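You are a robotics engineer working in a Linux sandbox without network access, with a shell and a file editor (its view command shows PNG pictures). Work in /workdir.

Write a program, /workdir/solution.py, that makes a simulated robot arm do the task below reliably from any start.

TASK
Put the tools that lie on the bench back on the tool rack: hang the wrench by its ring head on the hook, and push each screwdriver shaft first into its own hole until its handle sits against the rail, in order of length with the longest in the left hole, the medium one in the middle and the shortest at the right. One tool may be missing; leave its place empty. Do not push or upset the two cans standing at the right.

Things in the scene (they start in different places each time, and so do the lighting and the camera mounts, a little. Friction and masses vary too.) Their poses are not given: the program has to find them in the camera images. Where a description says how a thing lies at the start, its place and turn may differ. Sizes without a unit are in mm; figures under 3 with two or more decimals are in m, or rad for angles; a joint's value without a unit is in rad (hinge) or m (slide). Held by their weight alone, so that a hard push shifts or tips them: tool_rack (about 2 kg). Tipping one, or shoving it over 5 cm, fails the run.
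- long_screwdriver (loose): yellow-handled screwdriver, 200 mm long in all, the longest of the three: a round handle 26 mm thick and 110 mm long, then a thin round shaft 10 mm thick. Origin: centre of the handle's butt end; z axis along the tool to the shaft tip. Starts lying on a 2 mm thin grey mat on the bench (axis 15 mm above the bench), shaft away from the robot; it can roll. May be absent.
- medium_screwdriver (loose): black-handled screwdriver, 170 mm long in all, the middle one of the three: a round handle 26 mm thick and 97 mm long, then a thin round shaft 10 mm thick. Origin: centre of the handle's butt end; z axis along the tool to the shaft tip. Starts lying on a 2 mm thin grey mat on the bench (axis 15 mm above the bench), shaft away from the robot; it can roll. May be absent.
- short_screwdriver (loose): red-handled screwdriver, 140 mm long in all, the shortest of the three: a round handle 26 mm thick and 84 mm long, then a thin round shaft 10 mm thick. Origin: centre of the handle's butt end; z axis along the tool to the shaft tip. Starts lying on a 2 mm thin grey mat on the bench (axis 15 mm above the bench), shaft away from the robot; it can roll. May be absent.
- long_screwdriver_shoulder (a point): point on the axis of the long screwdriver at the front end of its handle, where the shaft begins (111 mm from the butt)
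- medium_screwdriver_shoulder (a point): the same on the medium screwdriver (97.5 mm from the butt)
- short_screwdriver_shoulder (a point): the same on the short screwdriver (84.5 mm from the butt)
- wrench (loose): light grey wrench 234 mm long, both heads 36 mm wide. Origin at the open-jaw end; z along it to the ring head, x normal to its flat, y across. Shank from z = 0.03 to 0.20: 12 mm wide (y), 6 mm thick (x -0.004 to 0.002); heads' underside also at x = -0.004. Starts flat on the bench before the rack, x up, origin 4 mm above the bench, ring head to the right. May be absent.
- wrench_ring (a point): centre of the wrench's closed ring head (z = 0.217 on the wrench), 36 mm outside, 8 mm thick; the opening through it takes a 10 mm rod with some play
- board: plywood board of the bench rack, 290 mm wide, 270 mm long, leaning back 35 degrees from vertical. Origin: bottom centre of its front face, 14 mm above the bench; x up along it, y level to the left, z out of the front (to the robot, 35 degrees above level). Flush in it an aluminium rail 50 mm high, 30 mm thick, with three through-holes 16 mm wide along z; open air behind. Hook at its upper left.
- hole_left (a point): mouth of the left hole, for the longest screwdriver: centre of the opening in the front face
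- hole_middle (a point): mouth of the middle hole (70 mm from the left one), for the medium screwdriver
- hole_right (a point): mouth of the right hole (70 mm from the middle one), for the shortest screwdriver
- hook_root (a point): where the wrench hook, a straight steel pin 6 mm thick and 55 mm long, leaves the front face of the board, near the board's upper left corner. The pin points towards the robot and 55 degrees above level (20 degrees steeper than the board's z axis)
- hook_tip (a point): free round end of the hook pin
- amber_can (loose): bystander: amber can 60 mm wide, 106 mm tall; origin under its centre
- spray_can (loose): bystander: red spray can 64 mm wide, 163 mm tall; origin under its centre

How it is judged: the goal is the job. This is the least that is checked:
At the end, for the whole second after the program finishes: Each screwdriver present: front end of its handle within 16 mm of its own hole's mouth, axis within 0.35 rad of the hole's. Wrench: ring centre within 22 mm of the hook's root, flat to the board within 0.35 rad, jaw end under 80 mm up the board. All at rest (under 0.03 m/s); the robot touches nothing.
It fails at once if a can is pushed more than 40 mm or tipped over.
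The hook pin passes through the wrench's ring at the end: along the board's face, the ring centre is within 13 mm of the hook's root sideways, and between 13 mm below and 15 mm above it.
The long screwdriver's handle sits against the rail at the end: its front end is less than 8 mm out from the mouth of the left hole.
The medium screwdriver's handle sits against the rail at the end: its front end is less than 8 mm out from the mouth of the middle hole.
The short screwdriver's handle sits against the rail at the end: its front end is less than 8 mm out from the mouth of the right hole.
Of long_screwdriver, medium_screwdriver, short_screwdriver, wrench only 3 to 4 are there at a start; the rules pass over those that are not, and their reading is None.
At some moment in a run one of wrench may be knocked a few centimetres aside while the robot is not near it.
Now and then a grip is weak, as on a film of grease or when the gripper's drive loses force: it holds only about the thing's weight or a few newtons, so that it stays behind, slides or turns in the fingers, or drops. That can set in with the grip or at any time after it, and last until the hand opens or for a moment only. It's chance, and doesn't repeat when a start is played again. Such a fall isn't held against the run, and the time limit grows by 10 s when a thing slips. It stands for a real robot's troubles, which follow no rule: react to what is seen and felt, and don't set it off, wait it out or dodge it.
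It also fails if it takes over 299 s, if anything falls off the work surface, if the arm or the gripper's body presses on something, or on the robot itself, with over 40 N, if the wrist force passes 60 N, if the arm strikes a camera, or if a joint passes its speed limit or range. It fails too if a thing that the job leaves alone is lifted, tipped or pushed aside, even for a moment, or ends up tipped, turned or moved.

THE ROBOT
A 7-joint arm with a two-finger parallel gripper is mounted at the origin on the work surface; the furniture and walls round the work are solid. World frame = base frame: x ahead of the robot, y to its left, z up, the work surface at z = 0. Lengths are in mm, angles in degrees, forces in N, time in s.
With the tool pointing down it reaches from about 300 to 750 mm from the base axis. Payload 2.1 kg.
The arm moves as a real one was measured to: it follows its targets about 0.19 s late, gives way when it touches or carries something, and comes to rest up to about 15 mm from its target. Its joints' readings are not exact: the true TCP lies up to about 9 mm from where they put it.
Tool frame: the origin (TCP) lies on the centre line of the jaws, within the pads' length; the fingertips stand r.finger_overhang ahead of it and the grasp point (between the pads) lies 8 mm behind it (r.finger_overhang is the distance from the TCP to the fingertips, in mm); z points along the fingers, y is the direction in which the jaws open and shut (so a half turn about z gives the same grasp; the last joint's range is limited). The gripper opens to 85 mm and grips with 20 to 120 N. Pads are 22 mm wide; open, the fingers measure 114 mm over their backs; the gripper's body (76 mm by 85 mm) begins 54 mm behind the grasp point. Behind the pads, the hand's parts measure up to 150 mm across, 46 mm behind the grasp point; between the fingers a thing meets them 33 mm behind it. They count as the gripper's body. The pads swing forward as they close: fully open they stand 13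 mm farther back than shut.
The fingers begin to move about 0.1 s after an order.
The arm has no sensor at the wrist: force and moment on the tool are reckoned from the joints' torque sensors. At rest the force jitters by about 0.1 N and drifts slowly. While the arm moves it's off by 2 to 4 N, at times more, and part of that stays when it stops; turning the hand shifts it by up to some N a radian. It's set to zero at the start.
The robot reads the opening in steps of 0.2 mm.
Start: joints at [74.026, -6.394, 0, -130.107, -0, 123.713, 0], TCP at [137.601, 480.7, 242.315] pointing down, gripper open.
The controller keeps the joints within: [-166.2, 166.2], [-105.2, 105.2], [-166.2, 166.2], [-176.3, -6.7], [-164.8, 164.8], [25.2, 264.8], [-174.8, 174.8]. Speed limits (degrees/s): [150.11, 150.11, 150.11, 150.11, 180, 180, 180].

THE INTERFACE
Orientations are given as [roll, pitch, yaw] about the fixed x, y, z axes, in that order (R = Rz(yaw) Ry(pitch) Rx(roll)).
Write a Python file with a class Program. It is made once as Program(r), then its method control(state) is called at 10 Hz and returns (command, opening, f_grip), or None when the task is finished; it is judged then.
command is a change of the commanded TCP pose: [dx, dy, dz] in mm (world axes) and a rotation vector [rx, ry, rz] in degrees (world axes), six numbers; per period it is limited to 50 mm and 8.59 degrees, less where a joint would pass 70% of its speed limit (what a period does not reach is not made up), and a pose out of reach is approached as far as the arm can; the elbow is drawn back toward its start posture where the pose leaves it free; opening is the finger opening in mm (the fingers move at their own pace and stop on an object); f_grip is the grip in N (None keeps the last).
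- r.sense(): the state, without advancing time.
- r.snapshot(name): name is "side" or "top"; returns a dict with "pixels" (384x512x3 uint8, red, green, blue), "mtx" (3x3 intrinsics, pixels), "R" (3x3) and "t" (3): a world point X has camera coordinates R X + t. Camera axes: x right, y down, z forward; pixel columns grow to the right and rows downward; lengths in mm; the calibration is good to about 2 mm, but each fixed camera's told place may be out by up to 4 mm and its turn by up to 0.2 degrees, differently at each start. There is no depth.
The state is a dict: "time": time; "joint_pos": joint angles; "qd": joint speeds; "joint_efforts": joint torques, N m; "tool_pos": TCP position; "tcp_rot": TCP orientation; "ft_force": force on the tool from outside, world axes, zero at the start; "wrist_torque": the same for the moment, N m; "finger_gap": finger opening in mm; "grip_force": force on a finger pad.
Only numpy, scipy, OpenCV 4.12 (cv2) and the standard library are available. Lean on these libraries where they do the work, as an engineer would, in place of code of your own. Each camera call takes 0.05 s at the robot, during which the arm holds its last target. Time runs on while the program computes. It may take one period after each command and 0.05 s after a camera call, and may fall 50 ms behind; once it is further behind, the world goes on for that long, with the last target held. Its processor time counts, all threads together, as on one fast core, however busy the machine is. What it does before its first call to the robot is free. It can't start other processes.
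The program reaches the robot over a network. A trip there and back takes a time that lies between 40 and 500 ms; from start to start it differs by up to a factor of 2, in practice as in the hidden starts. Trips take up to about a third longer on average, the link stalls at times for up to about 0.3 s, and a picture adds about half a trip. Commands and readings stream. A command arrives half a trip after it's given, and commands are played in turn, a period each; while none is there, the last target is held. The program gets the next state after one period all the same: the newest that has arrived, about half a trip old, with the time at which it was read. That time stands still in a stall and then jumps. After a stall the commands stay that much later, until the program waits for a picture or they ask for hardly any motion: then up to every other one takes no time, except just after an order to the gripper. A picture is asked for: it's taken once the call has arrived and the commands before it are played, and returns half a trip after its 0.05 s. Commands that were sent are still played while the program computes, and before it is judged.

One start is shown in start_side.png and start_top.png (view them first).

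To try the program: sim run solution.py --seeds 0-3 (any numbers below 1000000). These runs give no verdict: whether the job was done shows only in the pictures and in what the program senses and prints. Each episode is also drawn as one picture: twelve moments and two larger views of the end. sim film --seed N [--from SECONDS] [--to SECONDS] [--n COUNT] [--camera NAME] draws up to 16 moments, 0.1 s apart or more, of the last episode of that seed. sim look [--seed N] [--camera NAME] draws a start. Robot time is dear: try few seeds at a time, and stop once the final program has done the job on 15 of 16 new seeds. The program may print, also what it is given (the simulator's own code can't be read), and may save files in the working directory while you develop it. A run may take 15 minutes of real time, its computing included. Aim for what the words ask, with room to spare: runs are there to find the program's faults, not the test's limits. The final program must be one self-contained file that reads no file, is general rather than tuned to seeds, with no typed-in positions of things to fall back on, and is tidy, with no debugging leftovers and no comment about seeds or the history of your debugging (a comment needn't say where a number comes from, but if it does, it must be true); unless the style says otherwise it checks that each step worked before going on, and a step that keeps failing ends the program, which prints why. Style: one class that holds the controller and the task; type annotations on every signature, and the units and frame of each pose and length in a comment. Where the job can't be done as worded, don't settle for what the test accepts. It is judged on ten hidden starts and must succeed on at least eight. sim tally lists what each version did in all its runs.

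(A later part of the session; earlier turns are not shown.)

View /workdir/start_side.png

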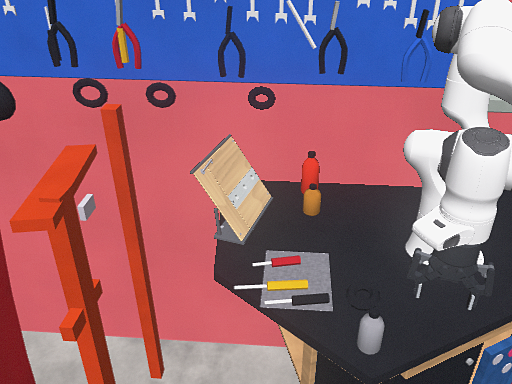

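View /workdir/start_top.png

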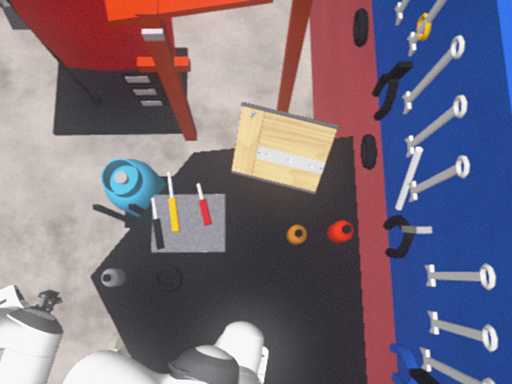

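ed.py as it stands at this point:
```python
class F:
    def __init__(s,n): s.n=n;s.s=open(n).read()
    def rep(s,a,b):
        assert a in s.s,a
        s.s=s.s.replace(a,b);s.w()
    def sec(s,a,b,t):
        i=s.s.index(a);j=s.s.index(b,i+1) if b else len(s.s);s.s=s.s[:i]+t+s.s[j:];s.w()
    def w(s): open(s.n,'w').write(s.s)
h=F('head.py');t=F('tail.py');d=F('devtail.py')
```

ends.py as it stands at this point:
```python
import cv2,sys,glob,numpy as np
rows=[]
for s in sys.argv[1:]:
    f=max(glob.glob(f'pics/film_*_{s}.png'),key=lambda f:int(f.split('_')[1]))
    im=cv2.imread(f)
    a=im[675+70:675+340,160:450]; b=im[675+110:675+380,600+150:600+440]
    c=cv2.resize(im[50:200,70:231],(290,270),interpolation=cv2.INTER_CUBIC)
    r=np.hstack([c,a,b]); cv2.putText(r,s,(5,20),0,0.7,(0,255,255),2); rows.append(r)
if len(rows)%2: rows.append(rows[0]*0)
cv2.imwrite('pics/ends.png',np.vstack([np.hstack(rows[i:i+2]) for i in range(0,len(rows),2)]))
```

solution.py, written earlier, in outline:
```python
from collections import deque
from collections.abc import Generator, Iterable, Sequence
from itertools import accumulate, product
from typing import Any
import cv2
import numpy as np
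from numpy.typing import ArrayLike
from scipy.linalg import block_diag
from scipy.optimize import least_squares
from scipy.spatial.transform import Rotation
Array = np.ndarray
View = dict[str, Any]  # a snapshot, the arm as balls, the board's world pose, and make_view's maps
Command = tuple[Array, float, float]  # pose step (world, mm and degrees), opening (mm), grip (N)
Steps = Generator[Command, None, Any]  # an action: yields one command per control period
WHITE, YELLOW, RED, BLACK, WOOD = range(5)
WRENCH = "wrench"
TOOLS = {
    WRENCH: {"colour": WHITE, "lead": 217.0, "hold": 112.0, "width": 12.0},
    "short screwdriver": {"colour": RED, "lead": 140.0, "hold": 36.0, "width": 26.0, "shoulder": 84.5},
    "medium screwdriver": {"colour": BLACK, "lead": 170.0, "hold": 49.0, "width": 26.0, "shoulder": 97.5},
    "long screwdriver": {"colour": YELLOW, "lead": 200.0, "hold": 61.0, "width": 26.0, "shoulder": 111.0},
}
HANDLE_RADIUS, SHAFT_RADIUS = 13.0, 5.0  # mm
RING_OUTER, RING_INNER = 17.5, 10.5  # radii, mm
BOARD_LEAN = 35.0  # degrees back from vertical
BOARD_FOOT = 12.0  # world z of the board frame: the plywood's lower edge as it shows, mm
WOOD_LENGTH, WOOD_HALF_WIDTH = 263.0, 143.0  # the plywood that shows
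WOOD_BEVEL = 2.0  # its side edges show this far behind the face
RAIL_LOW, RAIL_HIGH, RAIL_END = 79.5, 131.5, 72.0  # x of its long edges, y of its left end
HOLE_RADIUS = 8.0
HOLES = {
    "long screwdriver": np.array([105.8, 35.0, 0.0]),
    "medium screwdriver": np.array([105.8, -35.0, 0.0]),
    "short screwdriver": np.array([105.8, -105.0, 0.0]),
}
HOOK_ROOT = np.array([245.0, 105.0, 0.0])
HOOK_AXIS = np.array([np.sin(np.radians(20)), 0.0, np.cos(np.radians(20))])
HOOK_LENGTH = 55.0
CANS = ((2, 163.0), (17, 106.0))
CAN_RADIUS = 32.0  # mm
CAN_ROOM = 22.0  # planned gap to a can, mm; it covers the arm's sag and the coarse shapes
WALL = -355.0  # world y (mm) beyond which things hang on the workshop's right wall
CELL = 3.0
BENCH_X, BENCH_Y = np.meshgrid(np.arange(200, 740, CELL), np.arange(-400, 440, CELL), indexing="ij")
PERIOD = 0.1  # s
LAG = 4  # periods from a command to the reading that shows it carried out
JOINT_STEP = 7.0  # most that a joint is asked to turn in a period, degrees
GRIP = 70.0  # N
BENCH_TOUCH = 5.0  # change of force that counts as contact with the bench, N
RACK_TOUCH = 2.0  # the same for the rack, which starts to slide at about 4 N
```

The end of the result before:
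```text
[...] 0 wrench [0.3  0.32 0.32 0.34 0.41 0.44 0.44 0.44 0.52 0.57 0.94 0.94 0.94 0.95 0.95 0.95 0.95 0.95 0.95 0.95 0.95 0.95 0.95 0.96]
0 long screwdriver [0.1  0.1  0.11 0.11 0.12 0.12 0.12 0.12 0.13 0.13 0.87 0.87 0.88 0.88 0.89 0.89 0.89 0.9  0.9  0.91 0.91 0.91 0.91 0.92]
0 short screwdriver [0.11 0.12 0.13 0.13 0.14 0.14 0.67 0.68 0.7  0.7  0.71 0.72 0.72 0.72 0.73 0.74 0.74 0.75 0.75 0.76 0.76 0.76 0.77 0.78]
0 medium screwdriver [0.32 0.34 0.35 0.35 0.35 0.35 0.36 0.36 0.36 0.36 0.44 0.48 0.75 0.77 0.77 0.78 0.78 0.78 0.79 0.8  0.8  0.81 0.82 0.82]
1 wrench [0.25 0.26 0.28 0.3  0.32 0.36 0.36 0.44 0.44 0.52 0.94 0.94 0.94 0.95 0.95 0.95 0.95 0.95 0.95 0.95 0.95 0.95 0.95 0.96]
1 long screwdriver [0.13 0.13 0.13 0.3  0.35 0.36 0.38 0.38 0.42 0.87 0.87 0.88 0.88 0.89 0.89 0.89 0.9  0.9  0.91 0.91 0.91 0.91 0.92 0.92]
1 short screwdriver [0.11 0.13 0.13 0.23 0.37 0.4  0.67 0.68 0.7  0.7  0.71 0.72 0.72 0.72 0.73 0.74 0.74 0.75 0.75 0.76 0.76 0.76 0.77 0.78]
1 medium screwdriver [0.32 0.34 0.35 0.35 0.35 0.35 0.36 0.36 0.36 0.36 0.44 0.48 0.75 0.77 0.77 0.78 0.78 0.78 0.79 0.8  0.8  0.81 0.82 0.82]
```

```bash
cd /workdir && cat > t8.py <<'E'
import pickle,sys,glob
from solution import *
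np.set_printoptions(precision=2,suppress=True,linewidth=200)
N=sorted(TOOLS,key=lambda n:TOOLS[n]['colour'])
d=pickle.load(open(f'data/s439.pkl','rb'))
V=[make_view(dict(d[n][0],arm=np.array([[0,0,0,1.]])),None) for n in('top','side')]
pl,er=fit_board(V,guess_board(V[0]),1)
V=[corrected(dict(v,board=board_pose(*pl)),e) for v,e in zip(V,er)]
for n,th in zip(N,(.75,.5,.4,.6)):
    T,s=find_on_bench(n,V);print(n,s,T[:3,3],heading(T[:3,2]))
    if s>th:V=without(V,n,T)
E
python3 t8.py
```

```text
wrench 0.5183312816878975 [550.28 272.96   2.35] 179.9082411005861
long screwdriver 0.9420080962545377 [369.63 135.36  12.64] 1.5123533847791966
short screwdriver 0.8848883023600933 [396.2   73.3   12.78] 1.9051937611253704
medium screwdriver 0.8646692104929157 [372.43 253.39  12.63] -0.22578696260621747
```

```bash
cd /workdir && python3 - <<'E'
from ed import *
h.sec("# The black one needs more","TRIES = 6",'''# It is higher where something else resembles the tool: a shaft the wrench, dark bench the black handle.
PRESENT = {WRENCH: 0.75, "short screwdriver": 0.4, "medium screwdriver": 0.6, "long screwdriver": 0.5}
''')
E
cat head.py tail.py > solution.py; diff v15.py solution.py; sim run solution.py --seeds 313 | tee final4.txt | grep -v drawn; sim run solution.py --seeds 500-503 | tee -a final4.txt | grep -v drawn; sim tally | tail -1
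```

```text
79,80c79,80
< # The black one needs more, since a strip of the dark bench between two bright things resembles its handle.
< PRESENT = {name: 0.6 if spec["colour"] == BLACK else 0.48 for name, spec in TOOLS.items()}
---
> # It is higher where something else resembles the tool: a shaft the wrench, dark bench the black handle.
> PRESENT = {WRENCH: 0.75, "short screwdriver": 0.4, "medium screwdriver": 0.6, "long screwdriver": 0.5}
seed 313: ran (116.51 s, 3.32 s of it while the program computed)
  peaks (forces smoothed over 0.04 s; joint_speed as a share of its limit): {'wrist_N': 10.84, 'joint_speed': 0.37}
  printed:
      0.0 s  On the bench: short screwdriver, medium screwdriver, long screwdriver.
    114.7 s  short screwdriver: 3.2 mm from the rail
    114.7 s  medium screwdriver: 3.5 mm from the rail
    114.7 s  long screwdriver: 4.0 mm from the rail
1 run
seed 500: ran (111.74 s, 3.67 s of it while the program computed)
  peaks (forces smoothed over 0.04 s; joint_speed as a share of its limit): {'wrist_N': 7.73, 'joint_speed': 0.41}
  printed:
      0.0 s  On the bench: wrench, short screwdriver, long screwdriver.
    110.0 s  wrench: on the hook
    110.0 s  short screwdriver: 3.2 mm from the rail
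    110.0 s  long screwdriver: 3.7 mm from the rail
seed 501: ran (193.36 s, 6.33 s of it while the program computed)
  peaks (forces smoothed over 0.04 s; joint_speed as a share of its limit): {'wrist_N': 13.16, 'joint_speed': 0.4}
  printed:
      0.0 s  On the bench: wrench, short screwdriver, medium screwdriver, long screwdriver.
     87.2 s  medium screwdriver: the grip is weak
    143.9 s  long screwdriver: the grip is weak
    191.4 s  wrench: on the hook
    191.4 s  short screwdriver: 3.9 mm from the rail
    191.4 s  medium screwdriver: 4.2 mm from the rail
    191.4 s  long screwdriver: 4.7 mm from the rail
seed 502: ran (151.73 s, 4.96 s of it while the program computed)
  peaks (forces smoothed over 0.04 s; joint_speed as a share of its limit): {'wrist_N': 11.69, 'joint_speed': 0.4}
  printed:
      0.0 s  On the bench: wrench, short screwdriver, medium screwdriver, long screwdriver.
    149.9 s  wrench: on the hook
    149.9 s  short screwdriver: 3.0 mm from the rail
    149.9 s  medium screwdriver: 3.9 mm from the rail
    149.9 s  long screwdriver: 4.3 mm from the rail
seed 503: ran (148.58 s, 4.88 s of it while the program computed)
  peaks (forces smoothed over 0.04 s; joint_speed as a share of its limit): {'wrist_N': 8.06, 'joint_speed': 0.4}
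  printed:
      0.0 s  On the bench: wrench, short screwdriver, medium screwdriver, long screwdriver.
    146.7 s  wrench: on the hook
    146.7 s  short screwdriver: 3.0 mm from the rail
    146.7 s  medium screwdriver: 4.5 mm from the rail
    146.7 s  long screwdriver: 3.7 mm from the rail
4 run
version 17, solution.py as it stands: 5 runs, on seeds 313,500-503; peak wrist force 13 N, highest fall 27 mm, largest shift of a thing to be left alone 0 mm
```

```bash
cd /workdir && sim run solution.py --seeds 504-509 | tee -a final4.txt | grep -v drawn; sim tally | tail -1
```

```text
seed 504: ran (182.0 s, 7.19 s of it while the program computed)
  peaks (forces smoothed over 0.04 s; joint_speed as a share of its limit): {'wrist_N': 10.57, 'joint_speed': 0.4}
  printed:
      0.0 s  On the bench: wrench, short screwdriver, medium screwdriver, long screwdriver.
     12.4 s  wrench: the grip is weak
     12.4 s  while laying it down: it slipped out of the fingers
    180.1 s  wrench: on the hook
    180.1 s  short screwdriver: 3.8 mm from the rail
    180.1 s  medium screwdriver: 3.0 mm from the rail
    180.1 s  long screwdriver: 4.9 mm from the rail
seed 505: ran (152.04 s, 4.84 s of it while the program computed)
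  peaks (forces smoothed over 0.04 s; joint_speed as a share of its limit): {'wrist_N': 8.3, 'joint_speed': 0.38}
  printed:
      0.0 s  On the bench: wrench, short screwdriver, medium screwdriver, long screwdriver.
    150.1 s  wrench: on the hook
    150.1 s  short screwdriver: 3.2 mm from the rail
    150.1 s  medium screwdriver: 4.3 mm from the rail
    150.1 s  long screwdriver: 3.9 mm from the rail
seed 506: ran (151.04 s, 4.62 s of it while the program computed)
  peaks (forces smoothed over 0.04 s; joint_speed as a share of its limit): {'wrist_N': 10.5, 'joint_speed': 0.39}
  printed:
      0.0 s  On the bench: wrench, short screwdriver, medium screwdriver, long screwdriver.
    149.3 s  wrench: on the hook
    149.3 s  short screwdriver: 3.0 mm from the rail
    149.3 s  medium screwdriver: 4.1 mm from the rail
    149.3 s  long screwdriver: 4.5 mm from the rail
seed 507: ran (142.54 s, 4.45 s of it while the program computed)
  peaks (forces smoothed over 0.04 s; joint_speed as a share of its limit): {'wrist_N': 9.42, 'joint_speed': 0.4}
  printed:
      0.0 s  On the bench: wrench, short screwdriver, long screwdriver.
     43.6 s  short screwdriver: the grip is weak
    140.8 s  wrench: on the hook
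    140.8 s  short screwdriver: 4.3 mm from the rail
    140.8 s  long screwdriver: 5.0 mm from the rail
seed 508: ran (151.02 s, 4.95 s of it while the program computed)
  peaks (forces smoothed over 0.04 s; joint_speed as a share of its limit): {'wrist_N': 9.12, 'joint_speed': 0.38}
  printed:
      0.0 s  On the bench: wrench, short screwdriver, medium screwdriver, long screwdriver.
    149.1 s  wrench: on the hook
    149.1 s  short screwdriver: 3.4 mm from the rail
    149.1 s  medium screwdriver: 4.4 mm from the rail
    149.1 s  long screwdriver: 3.9 mm from the rail
seed 509: ran (165.09 s, 6.57 s of it while the program computed)
  peaks (forces smoothed over 0.04 s; joint_speed as a share of its limit): {'wrist_N': 7.91, 'joint_speed': 0.4}
  printed:
      0.0 s  On the bench: wrench, short screwdriver, medium screwdriver, long screwdriver.
     14.0 s  wrench: it slipped out of the fingers
    163.3 s  wrench: on the hook
    163.3 s  short screwdriver: 3.1 mm from the rail
    163.3 s  medium screwdriver: 3.7 mm from the rail
    163.3 s  long screwdriver: 3.6 mm from the rail
6 run
version 17, solution.py as it stands: 11 runs, on seeds 313,500-509; peak wrist force 13 N, highest fall 160 mm, largest shift of a thing to be left alone 0 mm
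```

```bash
cd /workdir && sim run solution.py --seeds 510-515 | tee -a final4.txt | grep -v drawn; sim tally | tail -1; python3 ends.py $(seq 500 507); mv pics/ends.png pics/ends1.png; python3 ends.py $(seq 508 515) 313
```

View /workdir/pics/ends1.png

View /workdir/pics/ends.png

```text
seed 510: ran (112.78 s, 3.51 s of it while the program computed)
  peaks (forces smoothed over 0.04 s; joint_speed as a share of its limit): {'wrist_N': 11.37, 'joint_speed': 0.38}
  printed:
      0.0 s  On the bench: wrench, short screwdriver, long screwdriver.
    110.8 s  wrench: on the hook
    110.8 s  short screwdriver: 2.3 mm from the rail
    110.8 s  long screwdriver: 3.4 mm from the rail
seed 511: ran (153.17 s, 4.9 s of it while the program computed)
  peaks (forces smoothed over 0.04 s; joint_speed as a share of its limit): {'wrist_N': 8.59, 'joint_speed': 0.38}
  printed:
      0.0 s  On the bench: wrench, short screwdriver, medium screwdriver, long screwdriver.
    151.2 s  wrench: on the hook
    151.2 s  short screwdriver: 3.2 mm from the rail
    151.2 s  medium screwdriver: 4.9 mm from the rail
    151.2 s  long screwdriver: 3.5 mm from the rail
seed 512: ran (151.63 s, 4.75 s of it while the program computed)
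  peaks (forces smoothed over 0.04 s; joint_speed as a share of its limit): {'wrist_N': 9.95, 'joint_speed': 0.36}
  printed:
      0.0 s  On the bench: wrench, short screwdriver, medium screwdriver, long screwdriver.
    149.7 s  wrench: on the hook
    149.7 s  short screwdriver: 4.1 mm from the rail
    149.7 s  medium screwdriver: 4.8 mm from the rail
    149.7 s  long screwdriver: 4.3 mm from the rail
seed 513: ran (177.21 s, 5.58 s of it while the program computed)
  peaks (forces smoothed over 0.04 s; joint_speed as a share of its limit): {'wrist_N': 7.77, 'joint_speed': 0.4}
  printed:
      0.0 s  On the bench: wrench, short screwdriver, medium screwdriver, long screwdriver.
    175.2 s  wrench: on the hook
    175.2 s  short screwdriver: 3.7 mm from the rail
    175.2 s  medium screwdriver: 3.7 mm from the rail
    175.2 s  long screwdriver: 4.3 mm from the rail
seed 514: ran (154.96 s, 4.97 s of it while the program computed)
  peaks (forces smoothed over 0.04 s; joint_speed as a share of its limit): {'wrist_N': 11.26, 'joint_speed': 0.38}
  printed:
      0.0 s  On the bench: wrench, short screwdriver, medium screwdriver, long screwdriver.
    153.0 s  wrench: on the hook
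    153.0 s  short screwdriver: 3.5 mm from the rail
    153.0 s  medium screwdriver: 3.7 mm from the rail
    153.0 s  long screwdriver: 3.4 mm from the rail
seed 515: ran (168.04 s, 5.33 s of it while the program computed)
  peaks (forces smoothed over 0.04 s; joint_speed as a share of its limit): {'wrist_N': 8.99, 'joint_speed': 0.39}
  printed:
      0.0 s  On the bench: wrench, short screwdriver, medium screwdriver, long screwdriver.
    105.9 s  medium screwdriver: seems to have moved in the fingers
    123.1 s  long screwdriver: the grip is weak
    166.2 s  wrench: on the hook
    166.2 s  short screwdriver: 3.0 mm from the rail
    166.2 s  medium screwdriver: 4.3 mm from the rail
    166.2 s  long screwdriver: 3.5 mm from the rail
6 run
version 17, solution.py as it stands: 17 runs, on seeds 313,500-515; peak wrist force 13 N, highest fall 160 mm, largest shift of a thing to be left alone 0 mm
```

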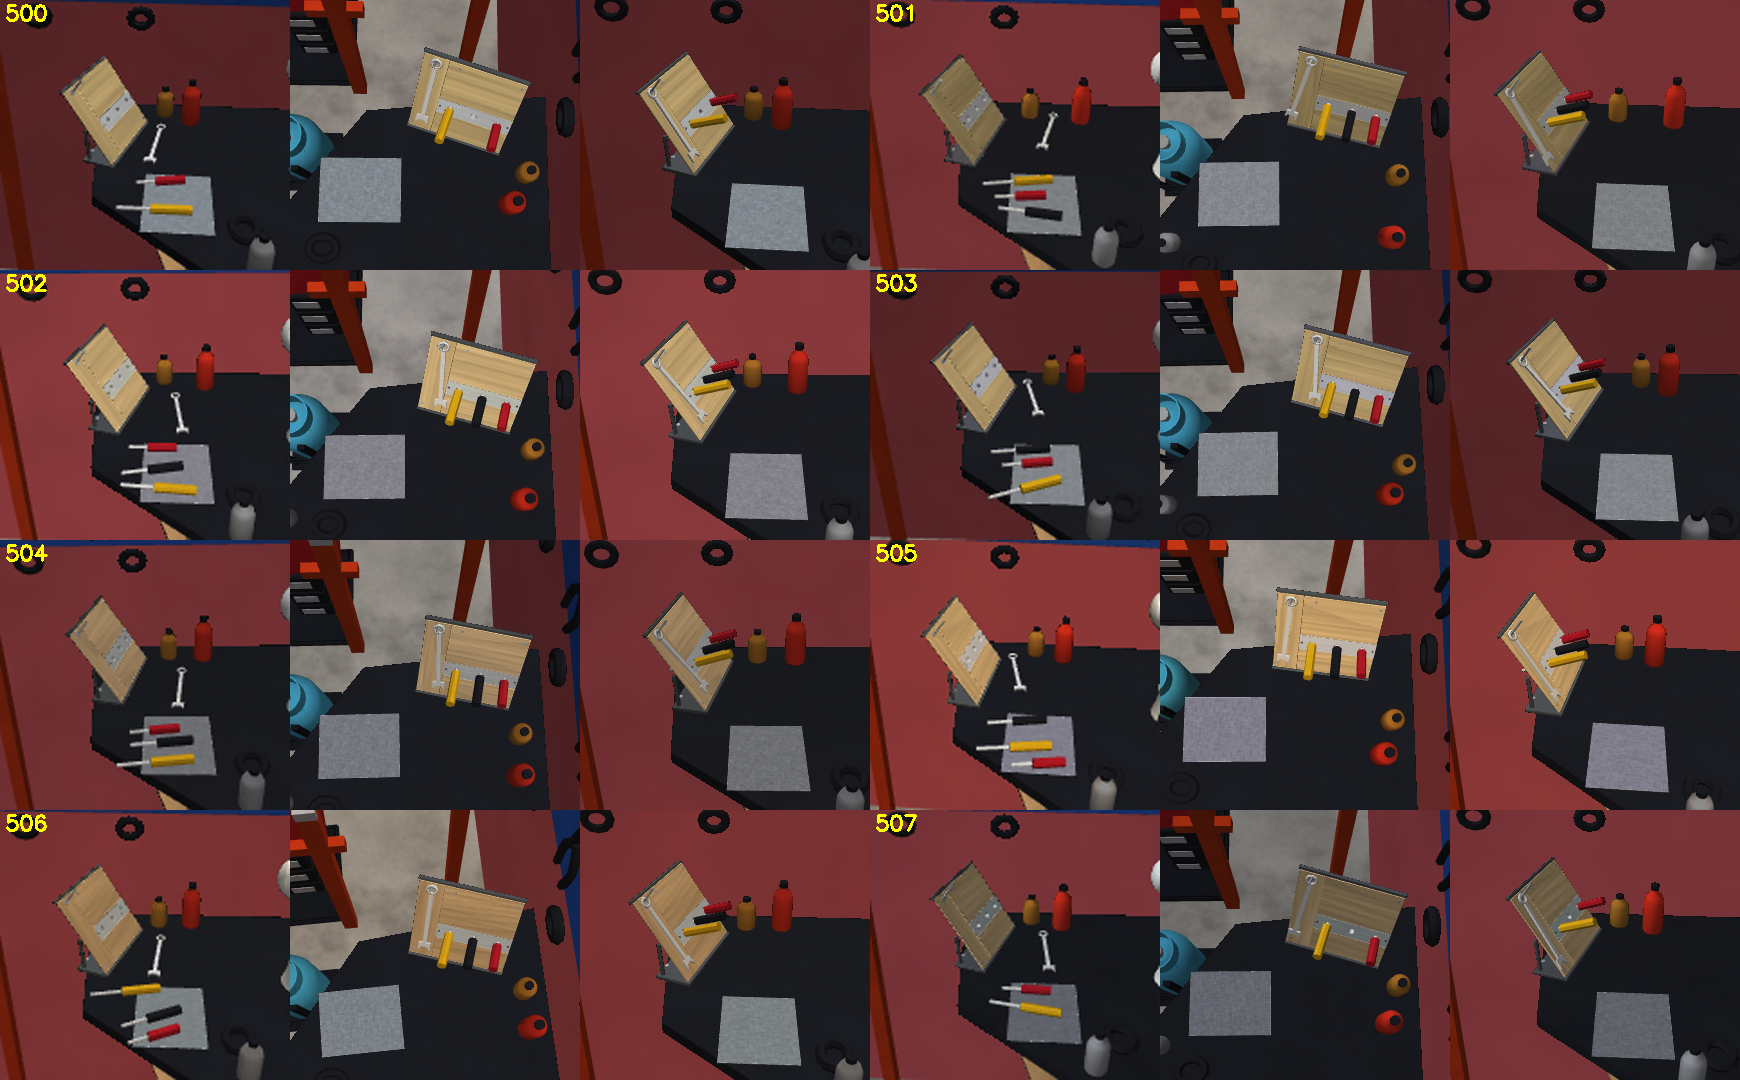

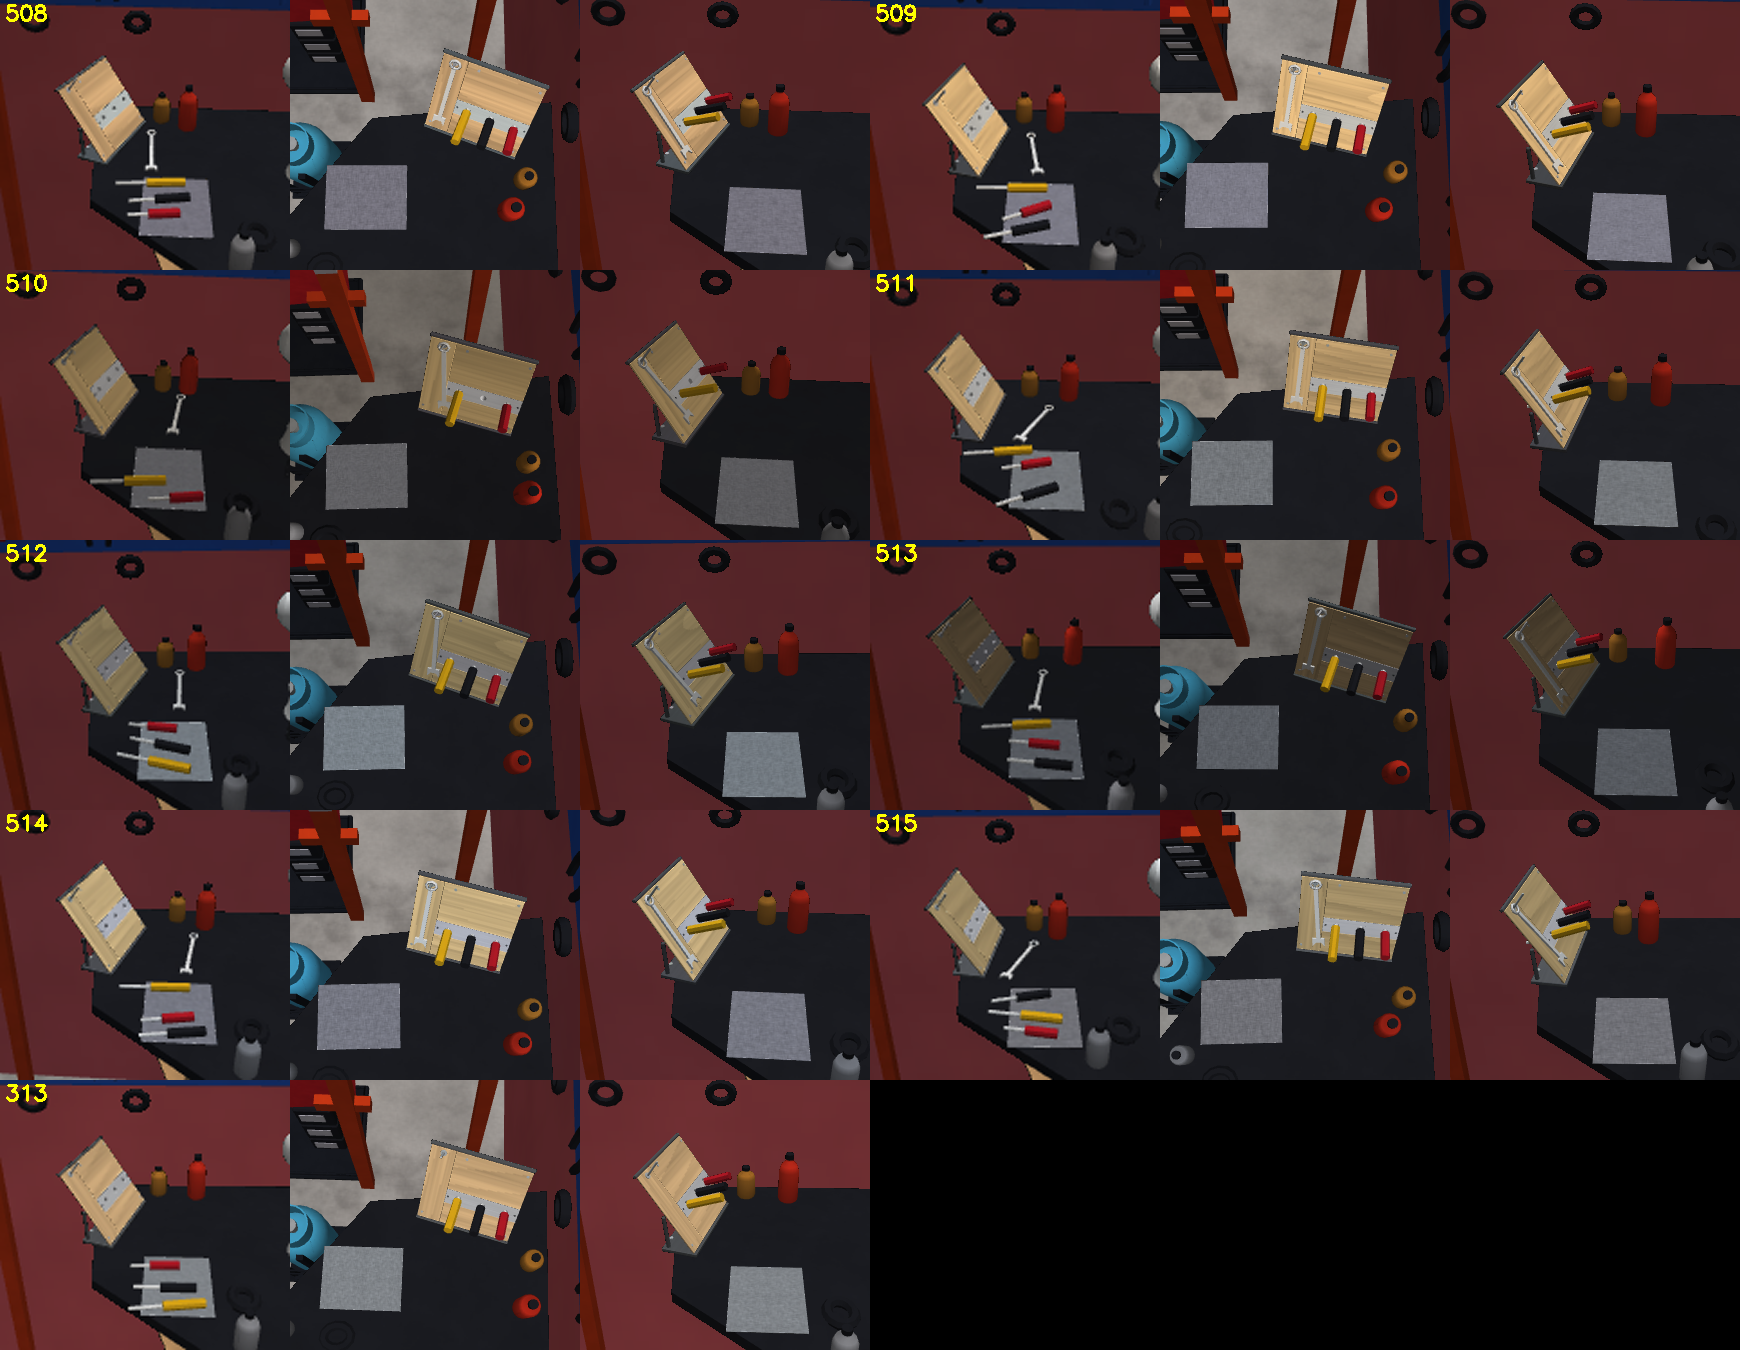

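```bash
cd /workdir && python3 - <<'E'
import ast,re
s=open('solution.py').read();T=ast.parse(s)
print([n.name for n in ast.walk(T) if isinstance(n,ast.ClassDef)])
for n in ast.walk(T):
    if isinstance(n,ast.FunctionDef):
        if n.returns is None or any(a.annotation is None and a.arg!='self' for a in n.args.args): print('unannotated',n.name)
        if n.name!='__init__' and len(re.findall(r'\b'+n.name+r'\b',s))<2: print('unused',n.name)
print(re.findall(r'(?i)seed|debug|open\(|pickle',s), max(map(len,s.splitlines())))
E
sim tally | tail -1
```

```text
['Program']
[] 120
version 17, solution.py as it stands: 17 runs, on seeds 313,500-515; peak wrist force 13 N, highest fall 160 mm, largest shift of a thing to be left alone 0 mm
```

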